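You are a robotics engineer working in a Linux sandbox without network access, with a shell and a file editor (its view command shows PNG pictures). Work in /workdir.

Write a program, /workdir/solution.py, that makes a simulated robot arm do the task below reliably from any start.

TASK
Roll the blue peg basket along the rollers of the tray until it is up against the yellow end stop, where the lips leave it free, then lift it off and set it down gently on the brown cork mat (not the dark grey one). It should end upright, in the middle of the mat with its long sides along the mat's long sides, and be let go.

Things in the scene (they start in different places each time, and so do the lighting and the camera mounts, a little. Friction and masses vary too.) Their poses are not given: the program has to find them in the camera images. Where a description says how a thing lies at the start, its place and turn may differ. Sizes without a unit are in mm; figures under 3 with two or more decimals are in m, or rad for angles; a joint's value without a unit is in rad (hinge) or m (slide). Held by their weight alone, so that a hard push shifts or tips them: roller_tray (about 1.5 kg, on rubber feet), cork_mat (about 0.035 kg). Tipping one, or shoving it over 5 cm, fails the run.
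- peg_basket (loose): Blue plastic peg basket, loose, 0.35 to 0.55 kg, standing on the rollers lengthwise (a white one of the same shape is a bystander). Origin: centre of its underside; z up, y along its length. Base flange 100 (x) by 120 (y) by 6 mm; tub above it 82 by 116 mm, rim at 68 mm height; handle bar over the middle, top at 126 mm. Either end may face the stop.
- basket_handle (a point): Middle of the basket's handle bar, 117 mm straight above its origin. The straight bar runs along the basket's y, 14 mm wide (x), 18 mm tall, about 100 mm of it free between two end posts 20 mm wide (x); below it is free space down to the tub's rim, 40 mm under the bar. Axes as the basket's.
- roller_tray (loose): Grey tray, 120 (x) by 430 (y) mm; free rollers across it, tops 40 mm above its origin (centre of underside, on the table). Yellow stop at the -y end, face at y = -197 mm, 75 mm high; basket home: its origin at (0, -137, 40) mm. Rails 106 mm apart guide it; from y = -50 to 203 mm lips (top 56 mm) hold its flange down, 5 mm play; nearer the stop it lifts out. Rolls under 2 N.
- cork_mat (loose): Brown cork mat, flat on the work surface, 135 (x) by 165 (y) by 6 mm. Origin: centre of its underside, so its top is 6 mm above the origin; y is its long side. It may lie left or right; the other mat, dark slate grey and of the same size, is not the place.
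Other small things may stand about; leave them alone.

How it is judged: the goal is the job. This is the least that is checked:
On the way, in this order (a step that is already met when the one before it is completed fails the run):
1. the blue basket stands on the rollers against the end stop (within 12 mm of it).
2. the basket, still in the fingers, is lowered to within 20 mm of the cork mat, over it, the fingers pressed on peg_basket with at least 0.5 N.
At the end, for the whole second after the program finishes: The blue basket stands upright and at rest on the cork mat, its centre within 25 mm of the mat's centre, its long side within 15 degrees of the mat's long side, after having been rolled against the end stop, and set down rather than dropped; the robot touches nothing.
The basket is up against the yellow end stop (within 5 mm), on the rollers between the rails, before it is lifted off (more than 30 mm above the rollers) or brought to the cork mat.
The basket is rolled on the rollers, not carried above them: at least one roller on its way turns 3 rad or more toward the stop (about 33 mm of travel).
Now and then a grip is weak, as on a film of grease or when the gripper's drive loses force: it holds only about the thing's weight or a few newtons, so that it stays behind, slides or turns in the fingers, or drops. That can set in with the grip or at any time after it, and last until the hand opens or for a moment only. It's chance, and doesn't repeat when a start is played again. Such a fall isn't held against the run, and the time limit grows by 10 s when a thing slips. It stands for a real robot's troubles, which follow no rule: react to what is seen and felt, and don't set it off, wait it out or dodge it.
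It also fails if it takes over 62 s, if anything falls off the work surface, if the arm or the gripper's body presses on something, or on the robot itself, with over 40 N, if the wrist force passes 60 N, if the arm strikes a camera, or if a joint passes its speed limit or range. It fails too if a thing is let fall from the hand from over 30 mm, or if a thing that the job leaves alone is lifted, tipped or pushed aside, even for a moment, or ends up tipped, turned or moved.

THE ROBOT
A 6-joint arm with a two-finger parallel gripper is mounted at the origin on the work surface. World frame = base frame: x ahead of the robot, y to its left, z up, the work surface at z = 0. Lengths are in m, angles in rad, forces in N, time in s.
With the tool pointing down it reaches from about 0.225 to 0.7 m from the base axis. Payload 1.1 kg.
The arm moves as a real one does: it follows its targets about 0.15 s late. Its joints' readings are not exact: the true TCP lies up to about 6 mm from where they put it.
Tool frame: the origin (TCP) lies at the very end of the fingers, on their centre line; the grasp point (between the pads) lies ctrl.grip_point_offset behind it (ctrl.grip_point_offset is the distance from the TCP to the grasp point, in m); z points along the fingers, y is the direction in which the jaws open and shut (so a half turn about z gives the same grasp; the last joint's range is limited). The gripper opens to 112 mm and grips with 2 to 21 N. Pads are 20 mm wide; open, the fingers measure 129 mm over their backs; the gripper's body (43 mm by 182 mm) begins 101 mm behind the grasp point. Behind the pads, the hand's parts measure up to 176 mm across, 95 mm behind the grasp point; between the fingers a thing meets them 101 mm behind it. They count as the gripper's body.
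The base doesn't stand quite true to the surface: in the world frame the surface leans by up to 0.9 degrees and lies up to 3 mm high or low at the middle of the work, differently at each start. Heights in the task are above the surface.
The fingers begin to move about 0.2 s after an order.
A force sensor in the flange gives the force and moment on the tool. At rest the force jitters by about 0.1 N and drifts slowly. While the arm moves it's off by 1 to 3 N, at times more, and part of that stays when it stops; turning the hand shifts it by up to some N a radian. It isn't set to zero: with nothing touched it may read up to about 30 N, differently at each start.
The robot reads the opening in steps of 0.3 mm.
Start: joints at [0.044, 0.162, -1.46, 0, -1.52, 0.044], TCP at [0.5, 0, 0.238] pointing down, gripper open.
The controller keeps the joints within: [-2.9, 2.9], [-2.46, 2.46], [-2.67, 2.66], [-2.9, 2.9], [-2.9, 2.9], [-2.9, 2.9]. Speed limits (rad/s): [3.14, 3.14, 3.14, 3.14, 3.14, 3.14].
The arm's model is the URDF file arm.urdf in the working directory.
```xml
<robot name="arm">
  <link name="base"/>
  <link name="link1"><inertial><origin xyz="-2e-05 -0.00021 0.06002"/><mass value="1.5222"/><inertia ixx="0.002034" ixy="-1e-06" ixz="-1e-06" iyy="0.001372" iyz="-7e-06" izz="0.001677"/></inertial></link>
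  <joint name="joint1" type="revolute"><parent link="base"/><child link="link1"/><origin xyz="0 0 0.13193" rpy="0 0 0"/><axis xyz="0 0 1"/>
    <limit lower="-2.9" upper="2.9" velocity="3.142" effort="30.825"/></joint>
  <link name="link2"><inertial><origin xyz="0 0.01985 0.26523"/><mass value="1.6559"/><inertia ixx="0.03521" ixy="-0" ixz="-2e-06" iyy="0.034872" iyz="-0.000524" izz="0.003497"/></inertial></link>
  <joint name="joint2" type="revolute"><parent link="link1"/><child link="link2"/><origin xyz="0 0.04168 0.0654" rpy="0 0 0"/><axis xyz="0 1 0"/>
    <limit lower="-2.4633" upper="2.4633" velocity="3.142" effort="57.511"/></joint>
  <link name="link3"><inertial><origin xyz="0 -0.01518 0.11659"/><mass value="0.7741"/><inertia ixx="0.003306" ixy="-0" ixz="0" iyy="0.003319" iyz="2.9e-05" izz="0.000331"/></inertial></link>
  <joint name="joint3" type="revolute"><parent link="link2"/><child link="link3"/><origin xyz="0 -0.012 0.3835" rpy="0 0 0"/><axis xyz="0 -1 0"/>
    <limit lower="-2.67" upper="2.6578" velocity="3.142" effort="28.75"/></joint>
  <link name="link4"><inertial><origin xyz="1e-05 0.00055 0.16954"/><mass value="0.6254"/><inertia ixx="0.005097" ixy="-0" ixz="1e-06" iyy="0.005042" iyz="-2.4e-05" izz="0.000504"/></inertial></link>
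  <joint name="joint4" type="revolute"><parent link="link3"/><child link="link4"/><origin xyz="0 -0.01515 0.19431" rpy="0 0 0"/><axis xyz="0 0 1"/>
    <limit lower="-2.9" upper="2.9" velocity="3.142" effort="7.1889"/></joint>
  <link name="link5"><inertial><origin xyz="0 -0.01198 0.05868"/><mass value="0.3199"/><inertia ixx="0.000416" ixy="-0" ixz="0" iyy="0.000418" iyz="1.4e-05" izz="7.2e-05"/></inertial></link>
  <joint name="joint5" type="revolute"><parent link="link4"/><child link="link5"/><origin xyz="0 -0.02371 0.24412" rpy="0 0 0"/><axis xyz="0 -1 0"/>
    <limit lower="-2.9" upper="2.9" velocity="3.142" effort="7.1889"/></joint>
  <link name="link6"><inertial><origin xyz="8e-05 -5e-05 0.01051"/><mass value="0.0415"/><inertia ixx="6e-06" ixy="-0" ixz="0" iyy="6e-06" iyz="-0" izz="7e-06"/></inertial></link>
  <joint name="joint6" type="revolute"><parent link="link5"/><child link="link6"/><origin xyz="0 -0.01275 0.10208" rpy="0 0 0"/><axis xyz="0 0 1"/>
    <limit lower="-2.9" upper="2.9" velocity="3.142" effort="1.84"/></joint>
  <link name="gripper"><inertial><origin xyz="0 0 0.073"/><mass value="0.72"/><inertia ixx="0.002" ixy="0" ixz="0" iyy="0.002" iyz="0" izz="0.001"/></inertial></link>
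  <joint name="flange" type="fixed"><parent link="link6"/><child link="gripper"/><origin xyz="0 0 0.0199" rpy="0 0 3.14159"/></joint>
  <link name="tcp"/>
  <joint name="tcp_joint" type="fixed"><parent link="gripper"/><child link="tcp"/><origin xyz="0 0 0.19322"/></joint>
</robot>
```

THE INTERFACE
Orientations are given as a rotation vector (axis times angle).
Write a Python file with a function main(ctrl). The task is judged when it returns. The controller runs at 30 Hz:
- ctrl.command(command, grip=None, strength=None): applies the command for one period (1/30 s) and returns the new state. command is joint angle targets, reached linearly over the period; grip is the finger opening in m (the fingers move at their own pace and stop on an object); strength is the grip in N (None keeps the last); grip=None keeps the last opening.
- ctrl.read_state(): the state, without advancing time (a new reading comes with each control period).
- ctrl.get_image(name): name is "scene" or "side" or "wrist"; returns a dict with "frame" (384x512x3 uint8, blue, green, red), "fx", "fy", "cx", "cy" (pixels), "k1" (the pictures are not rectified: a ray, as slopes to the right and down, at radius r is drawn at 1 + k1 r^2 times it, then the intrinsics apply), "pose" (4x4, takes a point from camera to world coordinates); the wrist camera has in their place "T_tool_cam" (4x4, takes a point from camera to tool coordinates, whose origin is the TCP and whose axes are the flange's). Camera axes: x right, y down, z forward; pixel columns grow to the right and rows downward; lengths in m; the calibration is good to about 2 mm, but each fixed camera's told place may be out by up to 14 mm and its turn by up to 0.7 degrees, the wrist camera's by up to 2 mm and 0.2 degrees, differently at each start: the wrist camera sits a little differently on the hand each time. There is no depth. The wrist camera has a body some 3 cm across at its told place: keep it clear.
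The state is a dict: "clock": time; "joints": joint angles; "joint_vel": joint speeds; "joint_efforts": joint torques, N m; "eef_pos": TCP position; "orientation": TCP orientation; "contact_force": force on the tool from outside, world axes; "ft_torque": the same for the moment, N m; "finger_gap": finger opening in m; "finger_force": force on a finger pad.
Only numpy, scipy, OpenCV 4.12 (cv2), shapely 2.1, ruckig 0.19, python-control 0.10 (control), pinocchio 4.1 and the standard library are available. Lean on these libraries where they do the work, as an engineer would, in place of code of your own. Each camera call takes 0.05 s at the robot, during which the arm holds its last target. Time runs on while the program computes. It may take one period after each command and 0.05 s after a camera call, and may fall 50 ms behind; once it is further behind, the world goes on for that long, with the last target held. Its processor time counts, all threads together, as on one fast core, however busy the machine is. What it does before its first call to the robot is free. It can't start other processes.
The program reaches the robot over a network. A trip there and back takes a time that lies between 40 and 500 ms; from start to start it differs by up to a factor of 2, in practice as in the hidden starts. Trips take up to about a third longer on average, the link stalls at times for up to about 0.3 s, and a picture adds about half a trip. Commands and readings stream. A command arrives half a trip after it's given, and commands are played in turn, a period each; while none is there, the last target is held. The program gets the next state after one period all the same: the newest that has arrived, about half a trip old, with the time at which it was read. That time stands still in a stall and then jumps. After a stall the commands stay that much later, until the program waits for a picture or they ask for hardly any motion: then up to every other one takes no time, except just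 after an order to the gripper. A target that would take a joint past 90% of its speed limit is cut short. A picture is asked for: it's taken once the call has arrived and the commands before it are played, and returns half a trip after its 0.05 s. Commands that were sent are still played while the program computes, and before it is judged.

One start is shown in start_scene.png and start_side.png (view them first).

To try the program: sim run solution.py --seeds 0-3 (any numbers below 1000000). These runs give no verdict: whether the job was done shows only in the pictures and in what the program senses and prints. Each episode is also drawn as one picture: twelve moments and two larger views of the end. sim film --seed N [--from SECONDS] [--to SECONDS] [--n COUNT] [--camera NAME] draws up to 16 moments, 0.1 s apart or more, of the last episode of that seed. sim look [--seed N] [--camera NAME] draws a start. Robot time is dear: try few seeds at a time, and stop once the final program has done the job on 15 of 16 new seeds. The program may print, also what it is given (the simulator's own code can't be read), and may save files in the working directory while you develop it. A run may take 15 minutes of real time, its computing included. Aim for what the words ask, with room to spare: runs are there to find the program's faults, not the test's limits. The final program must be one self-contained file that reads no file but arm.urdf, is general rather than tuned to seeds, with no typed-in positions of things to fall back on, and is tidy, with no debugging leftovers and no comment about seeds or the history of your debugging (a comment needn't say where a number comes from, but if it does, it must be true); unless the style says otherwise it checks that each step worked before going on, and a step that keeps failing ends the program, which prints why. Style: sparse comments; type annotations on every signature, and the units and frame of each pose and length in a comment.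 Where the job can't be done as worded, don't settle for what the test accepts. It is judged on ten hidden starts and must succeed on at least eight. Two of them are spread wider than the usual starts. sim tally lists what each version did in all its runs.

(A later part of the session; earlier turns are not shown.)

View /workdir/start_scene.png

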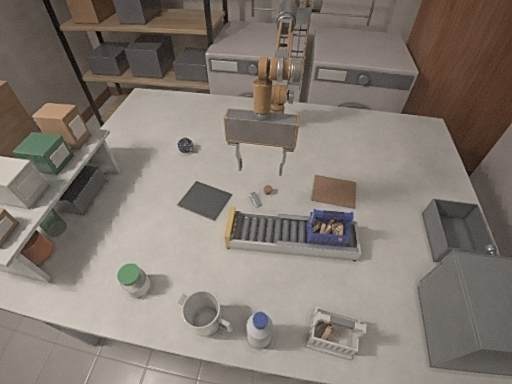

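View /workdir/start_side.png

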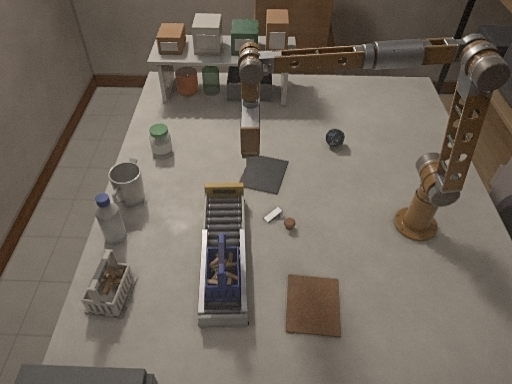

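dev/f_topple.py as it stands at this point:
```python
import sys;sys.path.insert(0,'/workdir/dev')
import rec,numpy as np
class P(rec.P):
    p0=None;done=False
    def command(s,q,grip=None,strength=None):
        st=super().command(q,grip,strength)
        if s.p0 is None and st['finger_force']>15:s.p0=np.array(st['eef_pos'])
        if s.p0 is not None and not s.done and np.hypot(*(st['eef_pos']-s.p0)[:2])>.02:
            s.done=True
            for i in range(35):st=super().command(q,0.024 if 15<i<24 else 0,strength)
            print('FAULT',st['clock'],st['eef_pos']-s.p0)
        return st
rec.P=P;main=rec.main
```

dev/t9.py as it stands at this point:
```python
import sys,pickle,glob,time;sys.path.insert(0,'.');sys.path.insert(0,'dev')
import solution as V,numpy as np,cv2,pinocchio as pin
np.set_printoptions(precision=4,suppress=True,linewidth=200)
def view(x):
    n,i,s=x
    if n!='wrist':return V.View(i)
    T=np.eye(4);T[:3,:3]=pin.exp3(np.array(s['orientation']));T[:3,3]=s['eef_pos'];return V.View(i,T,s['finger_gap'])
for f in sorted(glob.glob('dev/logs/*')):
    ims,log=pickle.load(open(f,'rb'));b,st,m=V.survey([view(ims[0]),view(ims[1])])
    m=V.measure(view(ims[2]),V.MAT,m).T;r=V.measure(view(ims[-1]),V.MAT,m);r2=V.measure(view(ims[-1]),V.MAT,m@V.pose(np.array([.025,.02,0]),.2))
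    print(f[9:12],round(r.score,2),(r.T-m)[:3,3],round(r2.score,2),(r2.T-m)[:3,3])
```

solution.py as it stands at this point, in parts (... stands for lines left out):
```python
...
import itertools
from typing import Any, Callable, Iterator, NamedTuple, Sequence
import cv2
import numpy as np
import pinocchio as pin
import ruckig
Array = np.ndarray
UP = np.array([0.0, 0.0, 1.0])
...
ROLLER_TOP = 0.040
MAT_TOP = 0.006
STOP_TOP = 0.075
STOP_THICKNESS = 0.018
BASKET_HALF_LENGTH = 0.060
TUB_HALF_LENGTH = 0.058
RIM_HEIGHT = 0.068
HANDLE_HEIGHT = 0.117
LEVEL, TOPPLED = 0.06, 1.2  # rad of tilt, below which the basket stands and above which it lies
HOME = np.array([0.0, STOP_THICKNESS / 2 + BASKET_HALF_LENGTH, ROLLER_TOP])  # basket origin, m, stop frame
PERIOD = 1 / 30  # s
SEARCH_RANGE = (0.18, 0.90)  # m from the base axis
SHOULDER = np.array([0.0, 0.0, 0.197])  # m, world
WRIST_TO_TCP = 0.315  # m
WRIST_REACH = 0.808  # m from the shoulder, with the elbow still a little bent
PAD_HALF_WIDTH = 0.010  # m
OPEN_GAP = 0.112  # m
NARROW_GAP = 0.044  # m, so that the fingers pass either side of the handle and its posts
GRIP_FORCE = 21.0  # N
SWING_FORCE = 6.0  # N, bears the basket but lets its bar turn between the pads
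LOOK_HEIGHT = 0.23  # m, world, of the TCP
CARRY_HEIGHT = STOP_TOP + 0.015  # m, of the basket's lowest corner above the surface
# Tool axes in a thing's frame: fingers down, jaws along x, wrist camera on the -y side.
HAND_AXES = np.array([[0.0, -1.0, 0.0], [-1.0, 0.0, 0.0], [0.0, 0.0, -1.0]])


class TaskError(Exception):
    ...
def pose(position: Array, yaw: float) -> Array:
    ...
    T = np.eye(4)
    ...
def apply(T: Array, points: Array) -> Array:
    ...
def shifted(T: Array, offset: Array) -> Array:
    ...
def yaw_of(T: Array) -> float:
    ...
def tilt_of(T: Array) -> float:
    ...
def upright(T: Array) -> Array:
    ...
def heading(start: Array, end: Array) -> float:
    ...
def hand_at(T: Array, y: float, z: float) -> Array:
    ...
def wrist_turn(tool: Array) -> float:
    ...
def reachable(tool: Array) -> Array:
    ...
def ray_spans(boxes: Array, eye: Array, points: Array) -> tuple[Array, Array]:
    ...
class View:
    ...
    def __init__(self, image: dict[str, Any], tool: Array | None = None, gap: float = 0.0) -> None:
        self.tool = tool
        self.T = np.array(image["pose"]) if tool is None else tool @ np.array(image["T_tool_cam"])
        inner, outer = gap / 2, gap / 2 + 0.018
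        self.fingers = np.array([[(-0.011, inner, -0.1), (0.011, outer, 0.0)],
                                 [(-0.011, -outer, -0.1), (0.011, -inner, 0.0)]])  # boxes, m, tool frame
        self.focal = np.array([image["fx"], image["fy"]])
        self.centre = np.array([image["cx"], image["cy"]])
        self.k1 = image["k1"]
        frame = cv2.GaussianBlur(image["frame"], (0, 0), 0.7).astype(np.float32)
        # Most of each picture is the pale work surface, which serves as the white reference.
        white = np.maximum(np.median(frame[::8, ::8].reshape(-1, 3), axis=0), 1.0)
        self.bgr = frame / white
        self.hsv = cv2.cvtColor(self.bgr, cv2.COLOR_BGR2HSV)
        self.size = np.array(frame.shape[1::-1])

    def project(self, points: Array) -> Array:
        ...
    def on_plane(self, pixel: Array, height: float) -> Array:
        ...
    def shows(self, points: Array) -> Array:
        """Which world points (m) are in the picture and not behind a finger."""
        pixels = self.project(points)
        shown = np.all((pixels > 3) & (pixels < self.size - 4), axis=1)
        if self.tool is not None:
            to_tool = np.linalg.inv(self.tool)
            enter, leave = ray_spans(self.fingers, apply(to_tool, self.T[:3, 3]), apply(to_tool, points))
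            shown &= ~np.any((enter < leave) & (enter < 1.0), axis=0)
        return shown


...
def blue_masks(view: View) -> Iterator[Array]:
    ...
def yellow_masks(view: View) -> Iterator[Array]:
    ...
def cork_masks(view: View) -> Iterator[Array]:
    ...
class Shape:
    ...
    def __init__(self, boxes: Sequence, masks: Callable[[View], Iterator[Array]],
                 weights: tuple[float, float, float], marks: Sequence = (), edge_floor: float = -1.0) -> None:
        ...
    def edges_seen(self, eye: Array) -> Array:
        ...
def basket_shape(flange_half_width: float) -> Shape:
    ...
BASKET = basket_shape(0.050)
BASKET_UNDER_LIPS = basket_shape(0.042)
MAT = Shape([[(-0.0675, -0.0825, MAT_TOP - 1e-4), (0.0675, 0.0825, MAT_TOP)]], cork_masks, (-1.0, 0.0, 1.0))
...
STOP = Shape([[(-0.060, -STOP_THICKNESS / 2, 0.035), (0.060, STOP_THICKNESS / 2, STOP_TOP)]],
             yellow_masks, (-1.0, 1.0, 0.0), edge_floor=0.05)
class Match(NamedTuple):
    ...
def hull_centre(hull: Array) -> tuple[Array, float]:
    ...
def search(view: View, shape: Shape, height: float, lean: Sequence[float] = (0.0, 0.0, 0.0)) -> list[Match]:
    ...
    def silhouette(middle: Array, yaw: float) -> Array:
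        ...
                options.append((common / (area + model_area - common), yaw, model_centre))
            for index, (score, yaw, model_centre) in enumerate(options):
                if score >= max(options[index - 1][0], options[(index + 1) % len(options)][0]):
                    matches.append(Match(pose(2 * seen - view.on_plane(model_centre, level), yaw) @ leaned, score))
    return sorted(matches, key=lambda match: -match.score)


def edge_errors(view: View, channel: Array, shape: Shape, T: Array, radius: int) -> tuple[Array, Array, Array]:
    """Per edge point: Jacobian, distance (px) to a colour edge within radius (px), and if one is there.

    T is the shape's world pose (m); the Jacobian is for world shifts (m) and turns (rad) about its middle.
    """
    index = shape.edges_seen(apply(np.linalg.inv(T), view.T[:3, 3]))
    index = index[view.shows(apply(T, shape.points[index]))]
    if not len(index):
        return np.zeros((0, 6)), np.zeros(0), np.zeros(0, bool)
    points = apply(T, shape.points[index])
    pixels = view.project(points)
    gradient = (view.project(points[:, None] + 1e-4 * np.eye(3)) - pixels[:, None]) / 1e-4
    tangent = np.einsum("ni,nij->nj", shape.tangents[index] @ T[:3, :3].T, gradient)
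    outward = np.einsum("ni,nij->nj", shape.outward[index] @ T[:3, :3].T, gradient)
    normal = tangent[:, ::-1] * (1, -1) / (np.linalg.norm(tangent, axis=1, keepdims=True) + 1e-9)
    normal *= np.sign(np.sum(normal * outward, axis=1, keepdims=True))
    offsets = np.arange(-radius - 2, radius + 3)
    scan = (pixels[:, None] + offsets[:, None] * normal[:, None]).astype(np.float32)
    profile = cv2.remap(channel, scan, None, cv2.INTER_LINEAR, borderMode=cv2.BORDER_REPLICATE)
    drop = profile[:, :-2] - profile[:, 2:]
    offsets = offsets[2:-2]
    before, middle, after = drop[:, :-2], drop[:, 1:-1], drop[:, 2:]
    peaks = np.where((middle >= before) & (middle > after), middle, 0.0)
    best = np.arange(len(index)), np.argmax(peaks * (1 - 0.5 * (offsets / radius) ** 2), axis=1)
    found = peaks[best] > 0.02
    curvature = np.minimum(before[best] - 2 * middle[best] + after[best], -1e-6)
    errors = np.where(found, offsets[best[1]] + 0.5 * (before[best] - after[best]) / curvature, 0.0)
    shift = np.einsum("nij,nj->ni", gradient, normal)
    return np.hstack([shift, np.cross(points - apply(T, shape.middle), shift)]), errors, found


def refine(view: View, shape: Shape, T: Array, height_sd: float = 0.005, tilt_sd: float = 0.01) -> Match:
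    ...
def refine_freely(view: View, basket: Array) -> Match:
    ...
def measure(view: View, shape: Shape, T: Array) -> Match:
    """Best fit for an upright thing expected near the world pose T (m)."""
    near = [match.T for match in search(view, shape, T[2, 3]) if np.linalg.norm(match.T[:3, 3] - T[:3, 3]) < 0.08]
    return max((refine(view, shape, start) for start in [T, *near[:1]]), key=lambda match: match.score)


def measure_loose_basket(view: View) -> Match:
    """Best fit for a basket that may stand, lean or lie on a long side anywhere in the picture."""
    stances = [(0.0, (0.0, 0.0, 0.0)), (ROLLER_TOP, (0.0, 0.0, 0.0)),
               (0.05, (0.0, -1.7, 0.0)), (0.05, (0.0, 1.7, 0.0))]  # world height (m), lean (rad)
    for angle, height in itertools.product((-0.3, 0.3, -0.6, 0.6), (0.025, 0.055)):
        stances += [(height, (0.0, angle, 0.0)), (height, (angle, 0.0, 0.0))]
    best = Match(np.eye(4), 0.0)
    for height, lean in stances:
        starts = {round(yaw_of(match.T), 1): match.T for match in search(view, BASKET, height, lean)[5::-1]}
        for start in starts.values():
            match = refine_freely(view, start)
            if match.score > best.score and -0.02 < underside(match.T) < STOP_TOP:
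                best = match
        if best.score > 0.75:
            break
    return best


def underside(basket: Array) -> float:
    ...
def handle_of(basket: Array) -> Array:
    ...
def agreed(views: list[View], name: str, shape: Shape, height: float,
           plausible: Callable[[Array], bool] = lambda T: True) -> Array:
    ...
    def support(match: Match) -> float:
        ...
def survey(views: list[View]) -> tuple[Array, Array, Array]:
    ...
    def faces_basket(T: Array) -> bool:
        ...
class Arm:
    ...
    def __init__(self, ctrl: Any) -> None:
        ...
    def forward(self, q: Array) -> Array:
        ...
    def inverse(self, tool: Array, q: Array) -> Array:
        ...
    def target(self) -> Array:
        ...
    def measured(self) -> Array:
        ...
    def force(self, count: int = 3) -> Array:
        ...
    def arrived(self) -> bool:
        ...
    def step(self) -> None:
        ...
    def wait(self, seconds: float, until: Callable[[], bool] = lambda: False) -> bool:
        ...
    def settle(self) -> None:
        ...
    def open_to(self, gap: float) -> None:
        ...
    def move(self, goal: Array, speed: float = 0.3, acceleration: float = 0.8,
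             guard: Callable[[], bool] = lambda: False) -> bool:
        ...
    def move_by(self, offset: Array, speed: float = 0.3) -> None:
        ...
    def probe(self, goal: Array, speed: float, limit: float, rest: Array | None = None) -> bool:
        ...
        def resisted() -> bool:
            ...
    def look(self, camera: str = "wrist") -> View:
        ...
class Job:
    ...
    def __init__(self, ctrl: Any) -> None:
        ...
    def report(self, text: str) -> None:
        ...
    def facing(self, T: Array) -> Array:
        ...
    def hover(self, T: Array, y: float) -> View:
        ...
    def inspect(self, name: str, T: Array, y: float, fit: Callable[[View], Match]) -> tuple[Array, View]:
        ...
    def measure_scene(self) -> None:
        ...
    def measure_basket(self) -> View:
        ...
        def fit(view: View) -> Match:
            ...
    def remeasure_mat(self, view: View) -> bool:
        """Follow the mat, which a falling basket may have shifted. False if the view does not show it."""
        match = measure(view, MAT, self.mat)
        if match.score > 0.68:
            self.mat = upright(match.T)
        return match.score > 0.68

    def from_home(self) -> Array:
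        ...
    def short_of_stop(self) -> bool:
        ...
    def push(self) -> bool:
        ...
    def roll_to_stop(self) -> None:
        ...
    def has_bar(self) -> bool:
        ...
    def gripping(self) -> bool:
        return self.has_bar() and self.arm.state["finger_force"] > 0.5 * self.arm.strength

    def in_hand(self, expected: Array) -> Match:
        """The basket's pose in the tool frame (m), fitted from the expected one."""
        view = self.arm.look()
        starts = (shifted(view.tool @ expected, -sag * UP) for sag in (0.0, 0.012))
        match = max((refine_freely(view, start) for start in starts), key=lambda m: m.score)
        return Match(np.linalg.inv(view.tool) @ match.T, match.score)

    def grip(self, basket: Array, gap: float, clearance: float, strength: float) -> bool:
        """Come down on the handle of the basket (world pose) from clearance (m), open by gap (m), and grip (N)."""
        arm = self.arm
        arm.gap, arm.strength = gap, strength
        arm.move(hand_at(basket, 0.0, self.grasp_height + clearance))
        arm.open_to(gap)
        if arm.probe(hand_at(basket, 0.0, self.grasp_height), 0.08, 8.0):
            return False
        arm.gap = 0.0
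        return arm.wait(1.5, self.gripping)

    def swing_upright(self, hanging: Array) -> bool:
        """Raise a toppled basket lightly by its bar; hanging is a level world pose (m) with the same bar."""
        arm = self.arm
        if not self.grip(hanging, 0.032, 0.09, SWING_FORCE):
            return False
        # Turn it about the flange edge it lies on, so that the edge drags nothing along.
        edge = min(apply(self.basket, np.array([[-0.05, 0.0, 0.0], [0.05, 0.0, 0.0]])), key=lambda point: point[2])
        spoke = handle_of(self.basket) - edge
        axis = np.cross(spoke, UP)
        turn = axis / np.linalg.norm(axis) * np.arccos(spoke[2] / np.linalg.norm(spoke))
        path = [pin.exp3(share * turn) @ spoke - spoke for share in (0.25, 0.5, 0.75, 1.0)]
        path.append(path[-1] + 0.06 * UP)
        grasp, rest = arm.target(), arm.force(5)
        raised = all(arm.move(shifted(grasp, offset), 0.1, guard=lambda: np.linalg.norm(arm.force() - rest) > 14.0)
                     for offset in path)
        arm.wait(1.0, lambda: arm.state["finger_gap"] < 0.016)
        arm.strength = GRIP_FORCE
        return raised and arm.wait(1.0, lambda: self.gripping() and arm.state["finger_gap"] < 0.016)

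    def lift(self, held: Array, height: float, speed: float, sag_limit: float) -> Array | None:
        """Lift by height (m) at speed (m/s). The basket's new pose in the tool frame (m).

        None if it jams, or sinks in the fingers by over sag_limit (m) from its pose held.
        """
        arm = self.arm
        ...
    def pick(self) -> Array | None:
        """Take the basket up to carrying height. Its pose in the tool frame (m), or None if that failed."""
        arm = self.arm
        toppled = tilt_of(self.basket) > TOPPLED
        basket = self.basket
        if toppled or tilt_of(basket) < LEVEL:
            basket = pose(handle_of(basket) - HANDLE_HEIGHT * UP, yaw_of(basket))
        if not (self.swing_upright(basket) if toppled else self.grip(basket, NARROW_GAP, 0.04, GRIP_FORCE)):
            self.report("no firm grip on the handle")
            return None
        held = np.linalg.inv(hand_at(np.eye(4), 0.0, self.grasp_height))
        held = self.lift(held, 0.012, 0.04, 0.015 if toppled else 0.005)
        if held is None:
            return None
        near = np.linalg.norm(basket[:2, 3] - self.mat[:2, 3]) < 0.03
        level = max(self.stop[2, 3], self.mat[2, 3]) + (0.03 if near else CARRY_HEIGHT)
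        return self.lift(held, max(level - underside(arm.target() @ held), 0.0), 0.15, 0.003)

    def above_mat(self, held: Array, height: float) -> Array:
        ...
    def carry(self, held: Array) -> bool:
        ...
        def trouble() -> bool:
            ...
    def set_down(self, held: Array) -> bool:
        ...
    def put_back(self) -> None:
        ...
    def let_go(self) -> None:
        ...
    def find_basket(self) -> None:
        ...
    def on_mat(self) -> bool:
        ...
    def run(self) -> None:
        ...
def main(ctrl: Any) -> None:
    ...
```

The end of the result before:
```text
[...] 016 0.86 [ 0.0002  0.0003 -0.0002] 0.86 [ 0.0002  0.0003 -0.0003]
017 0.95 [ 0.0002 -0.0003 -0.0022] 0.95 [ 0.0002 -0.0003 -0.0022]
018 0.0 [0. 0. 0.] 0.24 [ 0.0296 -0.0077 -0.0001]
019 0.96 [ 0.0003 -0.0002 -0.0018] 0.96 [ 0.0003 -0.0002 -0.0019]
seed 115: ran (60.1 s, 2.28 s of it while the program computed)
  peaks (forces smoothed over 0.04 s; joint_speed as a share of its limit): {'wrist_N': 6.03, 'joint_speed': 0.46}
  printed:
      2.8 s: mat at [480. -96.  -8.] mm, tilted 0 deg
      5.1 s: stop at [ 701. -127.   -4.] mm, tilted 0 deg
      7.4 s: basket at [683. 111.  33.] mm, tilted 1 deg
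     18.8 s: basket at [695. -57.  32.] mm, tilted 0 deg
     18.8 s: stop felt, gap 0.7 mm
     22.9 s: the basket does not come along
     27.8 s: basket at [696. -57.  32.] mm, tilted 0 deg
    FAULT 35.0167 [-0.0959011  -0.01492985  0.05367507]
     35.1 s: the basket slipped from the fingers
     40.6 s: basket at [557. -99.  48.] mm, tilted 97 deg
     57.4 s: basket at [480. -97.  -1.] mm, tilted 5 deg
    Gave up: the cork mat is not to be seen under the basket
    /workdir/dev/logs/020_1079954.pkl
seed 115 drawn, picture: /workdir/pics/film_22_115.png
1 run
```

```bash
cd /workdir; python3 dev/plot.py 20 35 60; sim film --seed 115 --from 44 --to 50 --n 16 --camera wrist
```

View /workdir/dev/b.png

View /workdir/pics/part_7_115.png

```text
picture: /workdir/pics/part_7_115.png
```

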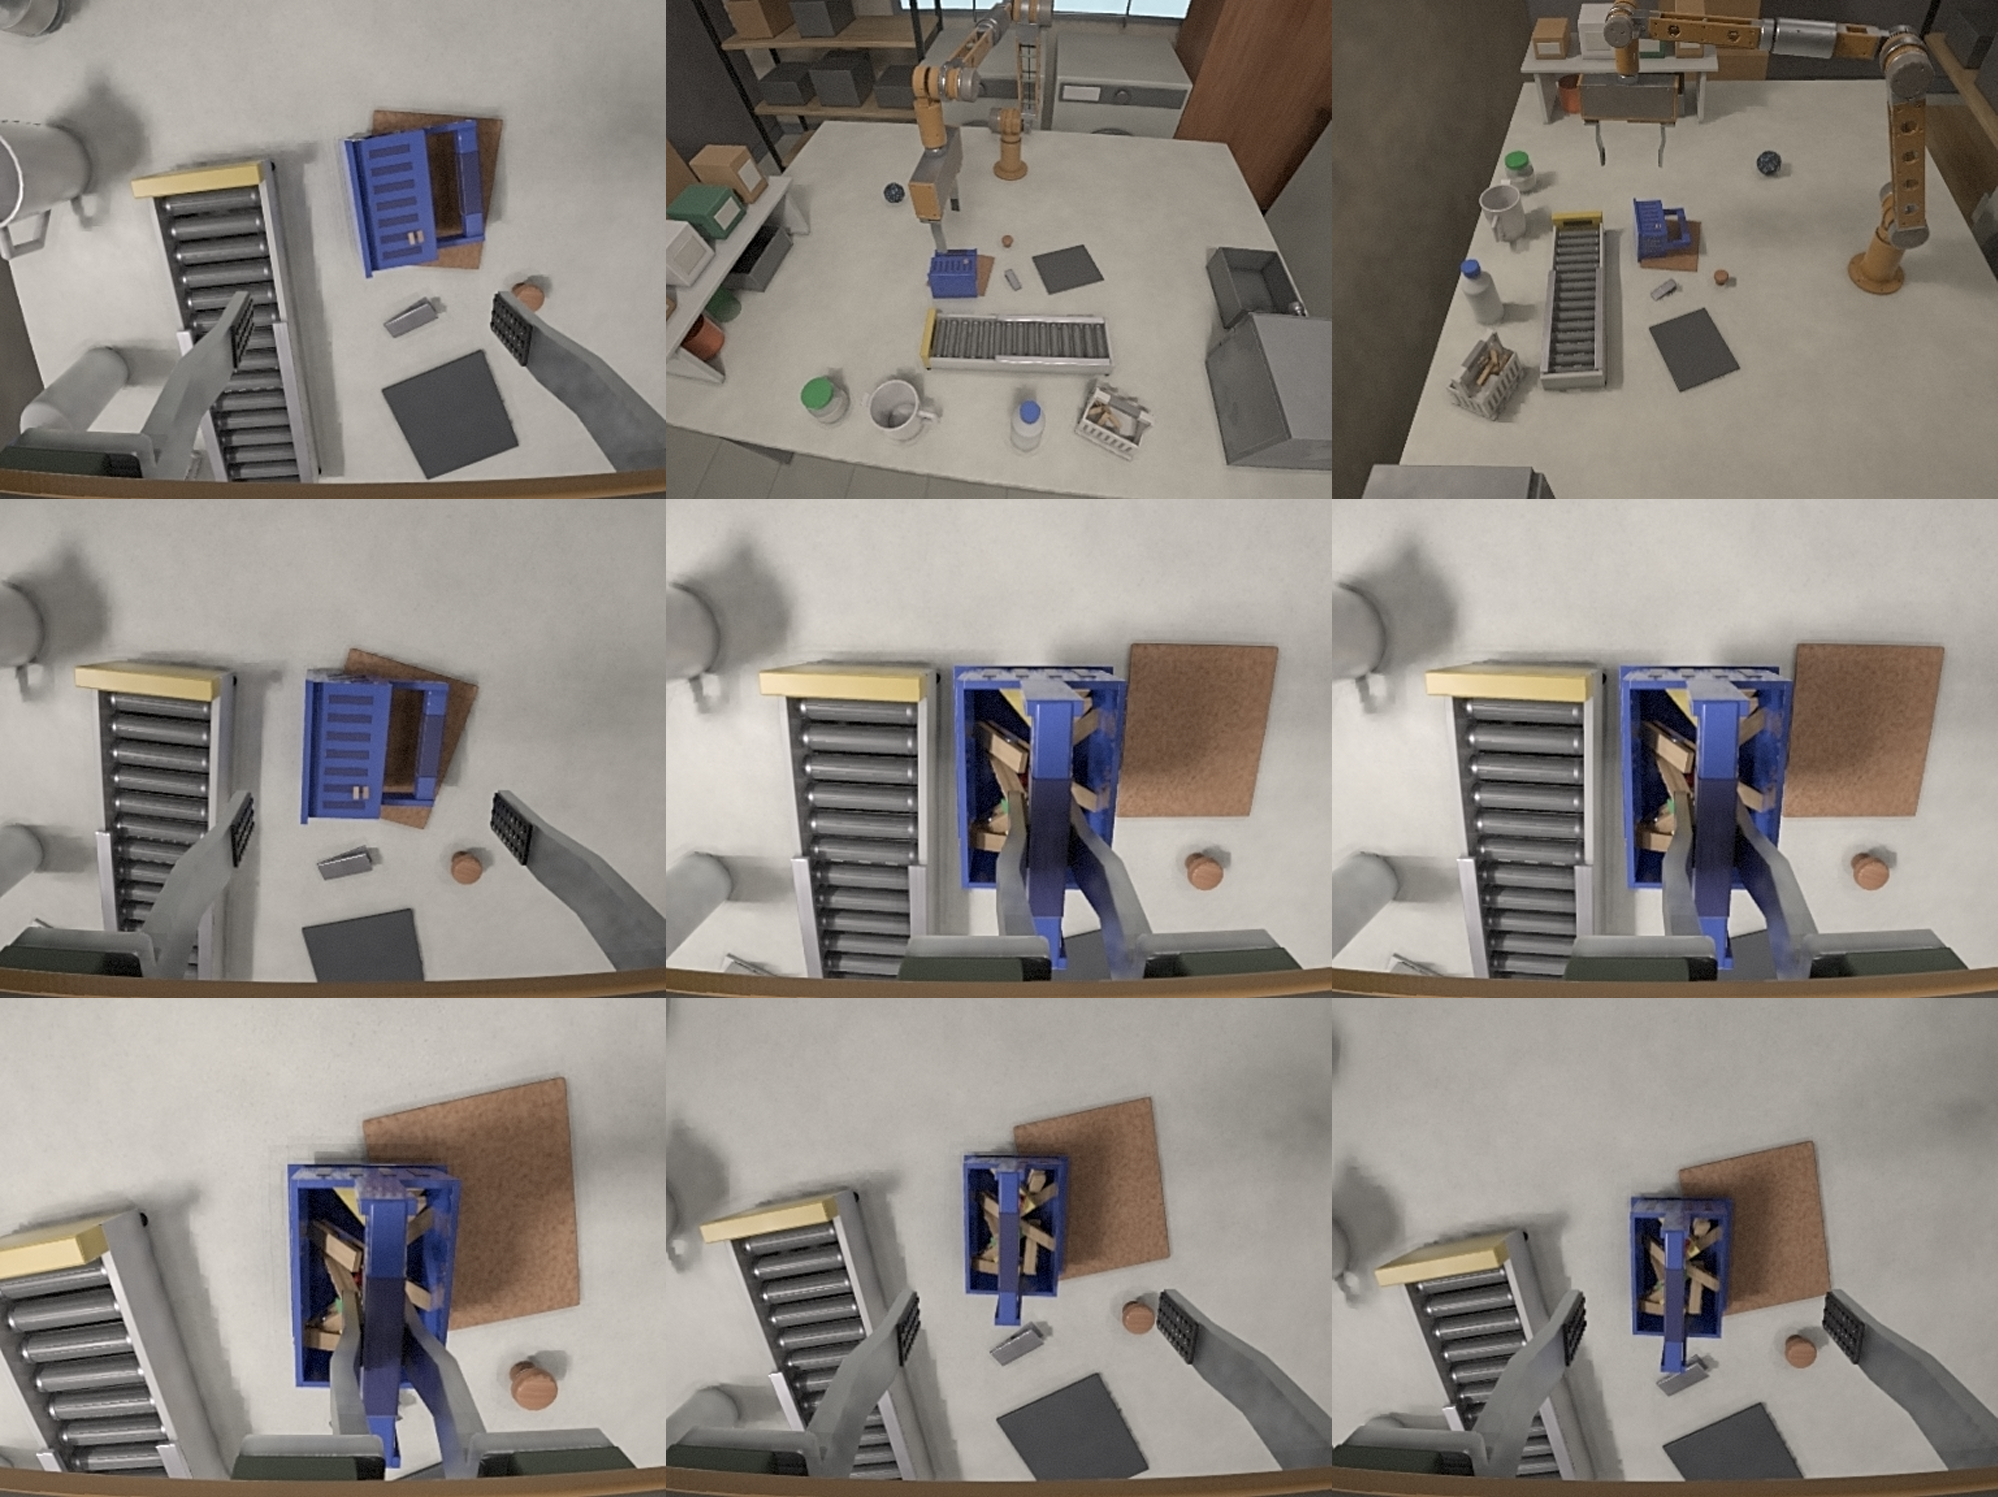

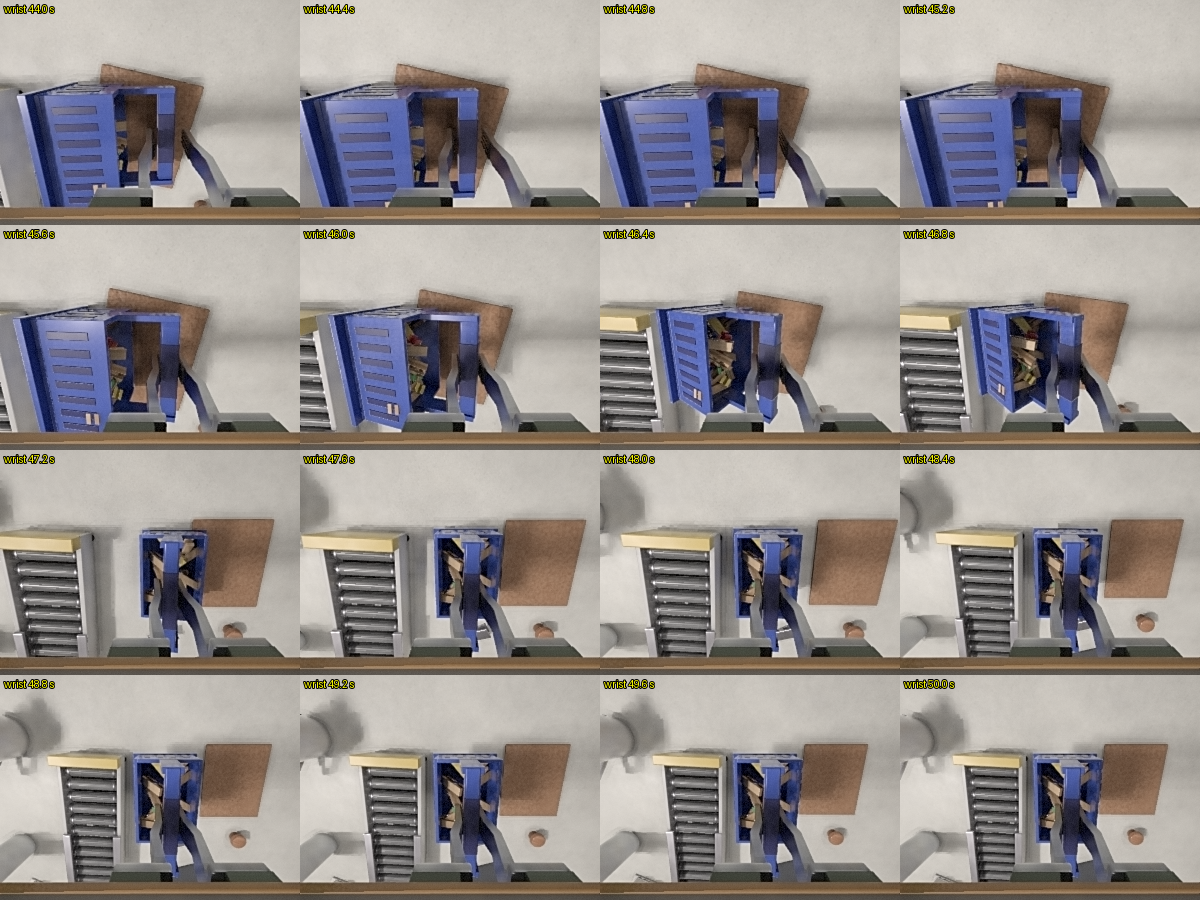

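```bash
cd /workdir; python3 - <<'E'
s=open('solution.py').read()
def rep(a,b):
    global s
    assert s.count(a)==1,(s.count(a),a)
    s=s.replace(a,b)
a=s.index("    def swing_upright");b=s.index("    def lift(")
s=s[:a]+'''    def swing_upright(self, hanging: Array) -> bool:
        """Lift a toppled basket by its bar and let it swing; hanging is a level world pose (m) with that bar."""
        arm = self.arm
        if not self.grip(hanging, 0.032, 0.09):
            return False
        # It swings only once it is in the air, since its flange would sweep a mat away.
        if arm.probe(shifted(arm.target(), (self.mat[2, 3] + 0.06 - hanging[2, 3]) * UP), 0.1, 15.0):
            return False

        def swung() -> bool:
            return arm.state["finger_gap"] < 0.016

        for arm.strength in np.linspace(0.6 * GRIP_FORCE, SWING_FORCE, 8):
            if arm.wait(0.25, swung):
                break
        arm.wait(0.5, swung)
        arm.strength = GRIP_FORCE
        return arm.wait(1.0, lambda: self.gripping() and swung())

'''+s[b:]
rep("""        for arm.strength in np.linspace(0.6 * GRIP_FORCE, SWING_FORCE, 8):
""","""        for strength in np.linspace(0.6 * GRIP_FORCE, SWING_FORCE, 8):
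            arm.strength = float(strength)
""")
rep("SWING_FORCE = 6.0","SWING_FORCE = 5.0")
rep("clearance: float, strength: float)","clearance: float)")
rep(", open by gap (m), and grip (N).",", open by gap (m), and grip.")
rep("arm.gap, arm.strength = gap, strength","arm.gap = gap")
rep("NARROW_GAP, 0.04, GRIP_FORCE)","NARROW_GAP, 0.04)")
rep("0.5 * self.arm.strength","0.5 * GRIP_FORCE")
rep("""        self.fingers = np.array([[(-0.011, inner, -0.1), (0.011, outer, 0.0)],
                                 [(-0.011, -outer, -0.1), (0.011, -inner, 0.0)]])  # boxes, m, tool frame
""","""        fingers = np.array([[(-0.011, inner, -0.1), (0.011, outer, 0.0)],
                            [(-0.011, -outer, -0.1), (0.011, -inner, 0.0)]])
        self.blockers = [] if tool is None else [(tool, fingers)]  # world pose, and boxes (m) in that frame
""")
rep("""        if self.tool is not None:
            to_tool = np.linalg.inv(self.tool)
            enter, leave = ray_spans(self.fingers, apply(to_tool, self.T[:3, 3]), apply(to_tool, points))
""","""        for T, boxes in self.blockers:
            to_local = np.linalg.inv(T)
            enter, leave = ray_spans(boxes, apply(to_local, self.T[:3, 3]), apply(to_local, points))
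""")
rep("not behind a finger","not behind a blocker")
rep("""        match = measure(view, MAT, self.mat)
        if match.score > 0.68:
            self.mat = upright(match.T)
        return match.score > 0.68
""","""        view.blockers.append((self.basket, BASKET.boxes))
        match = measure(view, MAT, self.mat)
        if match.score > 0.75:
            self.mat = upright(match.T)
        return match.score > 0.75
""")
rep("""    near = [match.T for match in search(view, shape, T[2, 3]) if np.linalg.norm(match.T[:3, 3] - T[:3, 3]) < 0.08]
    return max((refine(view, shape, start) for start in [T, *near[:1]]), key=lambda match: match.score)
""","""    near = [match for match in search(view, shape, T[2, 3]) if np.linalg.norm(match.T[:3, 3] - T[:3, 3]) < 0.1]
    return max((refine(view, shape, start) for start in [T, *distinct(near)]), key=lambda match: match.score)
""")
rep("""        starts = {round(yaw_of(match.T), 1): match.T for match in search(view, BASKET, height, lean)[5::-1]}
        for start in starts.values():
""","""        for start in distinct(search(view, BASKET, height, lean)):
""")
rep("def edge_errors(","""def distinct(matches: list[Match]) -> list[Array]:
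    \"\"\"World poses (m) of the three best matches that differ in yaw.\"\"\"
    best: dict[float, Array] = {}
    for match in matches:
        best.setdefault(round(yaw_of(match.T), 1), match.T)
    return list(best.values())[:3]


def edge_errors(""")
open('solution.py','w').write(s)
E
cat > dev/t9.py <<'E'
import sys,pickle,glob,time;sys.path.insert(0,'.');sys.path.insert(0,'dev')
import solution as V,numpy as np,cv2,pinocchio as pin
np.set_printoptions(precision=4,suppress=True,linewidth=200)
def view(x):
    n,i,s=x
    if n!='wrist':return V.View(i)
    T=np.eye(4);T[:3,:3]=pin.exp3(np.array(s['orientation']));T[:3,3]=s['eef_pos'];return V.View(i,T,s['finger_gap'])
for f in sorted(glob.glob('dev/logs/*')):
    ims,log=pickle.load(open(f,'rb'));b,st,m=V.survey([view(ims[0]),view(ims[1])])
    M=V.measure(view(ims[2]),V.MAT,m);S=V.measure(view(ims[3]),V.STOP,st);B=V.measure(view(ims[4]),V.BASKET_UNDER_LIPS,b);m=M.T
    v=view(ims[-1]);bb=V.measure_loose_basket(v);v.blockers.append((bb.T,V.BASKET.boxes));r=V.measure(v,V.MAT,m)
    d=lambda a,b:int(np.degrees(np.arcsin(abs(np.sin(V.yaw_of(a)-V.yaw_of(b))))))
    print(f[9:12],'%.2f %.2f %.2f'%(M.score,S.score,B.score),d(S.T,st),d(B.T,b),'final',round(r.score,2),(r.T-m)[:3,3],d(r.T,m))
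ims,log=pickle.load(open(glob.glob('dev/logs/020*')[0],'rb'))
print([(round(l[2]['clock'],1),round(l[2]['contact_force'][2],1)) for l in log[::4] if 21<l[2]['clock']<23 or 29.5<l[2]['clock']<32.5])
E
python3 dev/t9.py;  sim run dev/f_topple.py --seeds 115
```

```text
000 1.00 0.94 0.86 0 1 final 0.99 [ 0.0003 -0.0002 -0.0006] 0
001 1.00 0.83 0.86 0 1 final 1.0 [ 0.0002  0.0004 -0.0008] 0
002 1.00 1.00 0.86 2 2 final 1.0 [ 0.0001  0.     -0.0005] 0
003 1.00 0.98 0.82 1 2 final 0.99 [ 0.      0.0002 -0.0011] 0
004 1.00 0.98 0.83 2 2 final 1.0 [-0.0005  0.0007 -0.0011] 0
005 1.00 1.00 0.78 1 1 final 1.0 [-0.0002  0.0002 -0.0011] 0
006 1.00 0.83 0.83 2 2 final 1.0 [-0.     -0.0001 -0.0006] 0
007 1.00 1.00 0.82 1 0 final 1.0 [ 0.0002  0.0007 -0.0014] 0
008 1.00 1.00 0.86 0 0 final 1.0 [-0.0002 -0.     -0.    ] 0
009 1.00 1.00 0.85 2 2 final 0.99 [ 0.0002  0.0004 -0.0003] 0
010 1.00 1.00 0.77 0 0 final 0.98 [ 0.0003  0.0001 -0.0003] 0
011 1.00 0.83 0.83 2 2 final 1.0 [-0.0001  0.     -0.0006] 0
012 1.00 1.00 0.84 2 2 final 0.99 [-0.0001  0.0001 -0.0007] 0
013 1.00 1.00 0.83 1 1 final 0.0 [0. 0. 0.] 0
014 1.00 1.00 0.82 0 0 final 1.0 [ 0.0002  0.0006 -0.0012] 0
015 1.00 0.96 0.85 0 0 final 1.0 [ 0.0003 -0.0002 -0.0014] 0
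016 1.00 1.00 0.83 1 1 final 1.0 [0.0002 0.0004 0.0002] 0
017 1.00 0.94 0.84 0 0 final 1.0 [ 0.0003 -0.0001 -0.0014] 0
018 1.00 1.00 0.80 1 1 final 0.0 [0. 0. 0.] 0
019 1.00 0.94 0.84 0 0 final 1.0 [ 0.0003 -0.0001 -0.0013] 0
020 1.00 1.00 0.80 1 1 final 0.99 [-0.0824 -0.0126 -0.0001] 12
[(21.1, np.float64(0.2)), (21.3, np.float64(0.3)), (21.4, np.float64(1.0)), (21.5, np.float64(0.6)), (21.6, np.float64(0.9)), (21.8, np.float64(0.6)), (21.9, np.float64(-3.0)), (22.0, np.float64(-2.3)), (22.2, np.float64(-2.5)), (22.3, np.float64(-2.9)), (22.4, np.float64(-2.8)), (22.6, np.float64(-3.3)), (22.9, np.float64(-2.8)), (29.6, np.float64(-0.5)), (29.7, np.float64(-0.2)), (29.8, np.float64(-0.2)), (29.9, np.float64(-0.1)), (30.1, np.float64(-0.3)), (30.2, np.float64(-0.1)), (30.4, np.float64(-0.2)), (30.5, np.float64(-0.1)), (30.6, np.float64(0.3)), (30.8, np.float64(-0.6)), (30.9, np.float64(-5.0)), (31.0, np.float64(-3.5)), (31.1, np.float64(-3.9)), (31.3, np.float64(-4.0)), (31.4, np.float64(-4.5)), (31.6, np.float64(-3.7)), (31.7, np.float64(-4.0)), (31.8, np.float64(-4.9)), (32.2, np.float64(-4.4)), (32.3, np.float64(-4.7)), (32.4, np.float64(-5.2))]
seed 115: ran (49.37 s, 2.25 s of it while the program computed)
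  peaks (forces smoothed over 0.04 s; joint_speed as a share of its limit): {'wrist_N': 7.58, 'joint_speed': 0.46}
  printed:
      2.8 s: mat at [480. -96.  -8.] mm, tilted 0 deg
      5.1 s: stop at [ 701. -127.   -4.] mm, tilted 0 deg
      7.4 s: basket at [683. 111.  33.] mm, tilted 1 deg
     18.8 s: basket at [695. -57.  32.] mm, tilted 0 deg
     18.8 s: stop felt, gap 0.7 mm
    FAULT 26.325 [-0.08609042 -0.01502276  0.05426145]
     26.5 s: the basket slipped from the fingers
     31.7 s: basket at [564. -90.  47.] mm, tilted 97 deg
     47.9 s: basket at [481. -96.   0.] mm, tilted 1 deg
     47.9 s: basket 6.9 mm from the mat's middle, turned 5.2 deg, tilted 0.6 deg
     47.9 s: done
    /workdir/dev/logs/021_1079954.pkl
seed 115 drawn, picture: /workdir/pics/film_23_115.png
1 run
```

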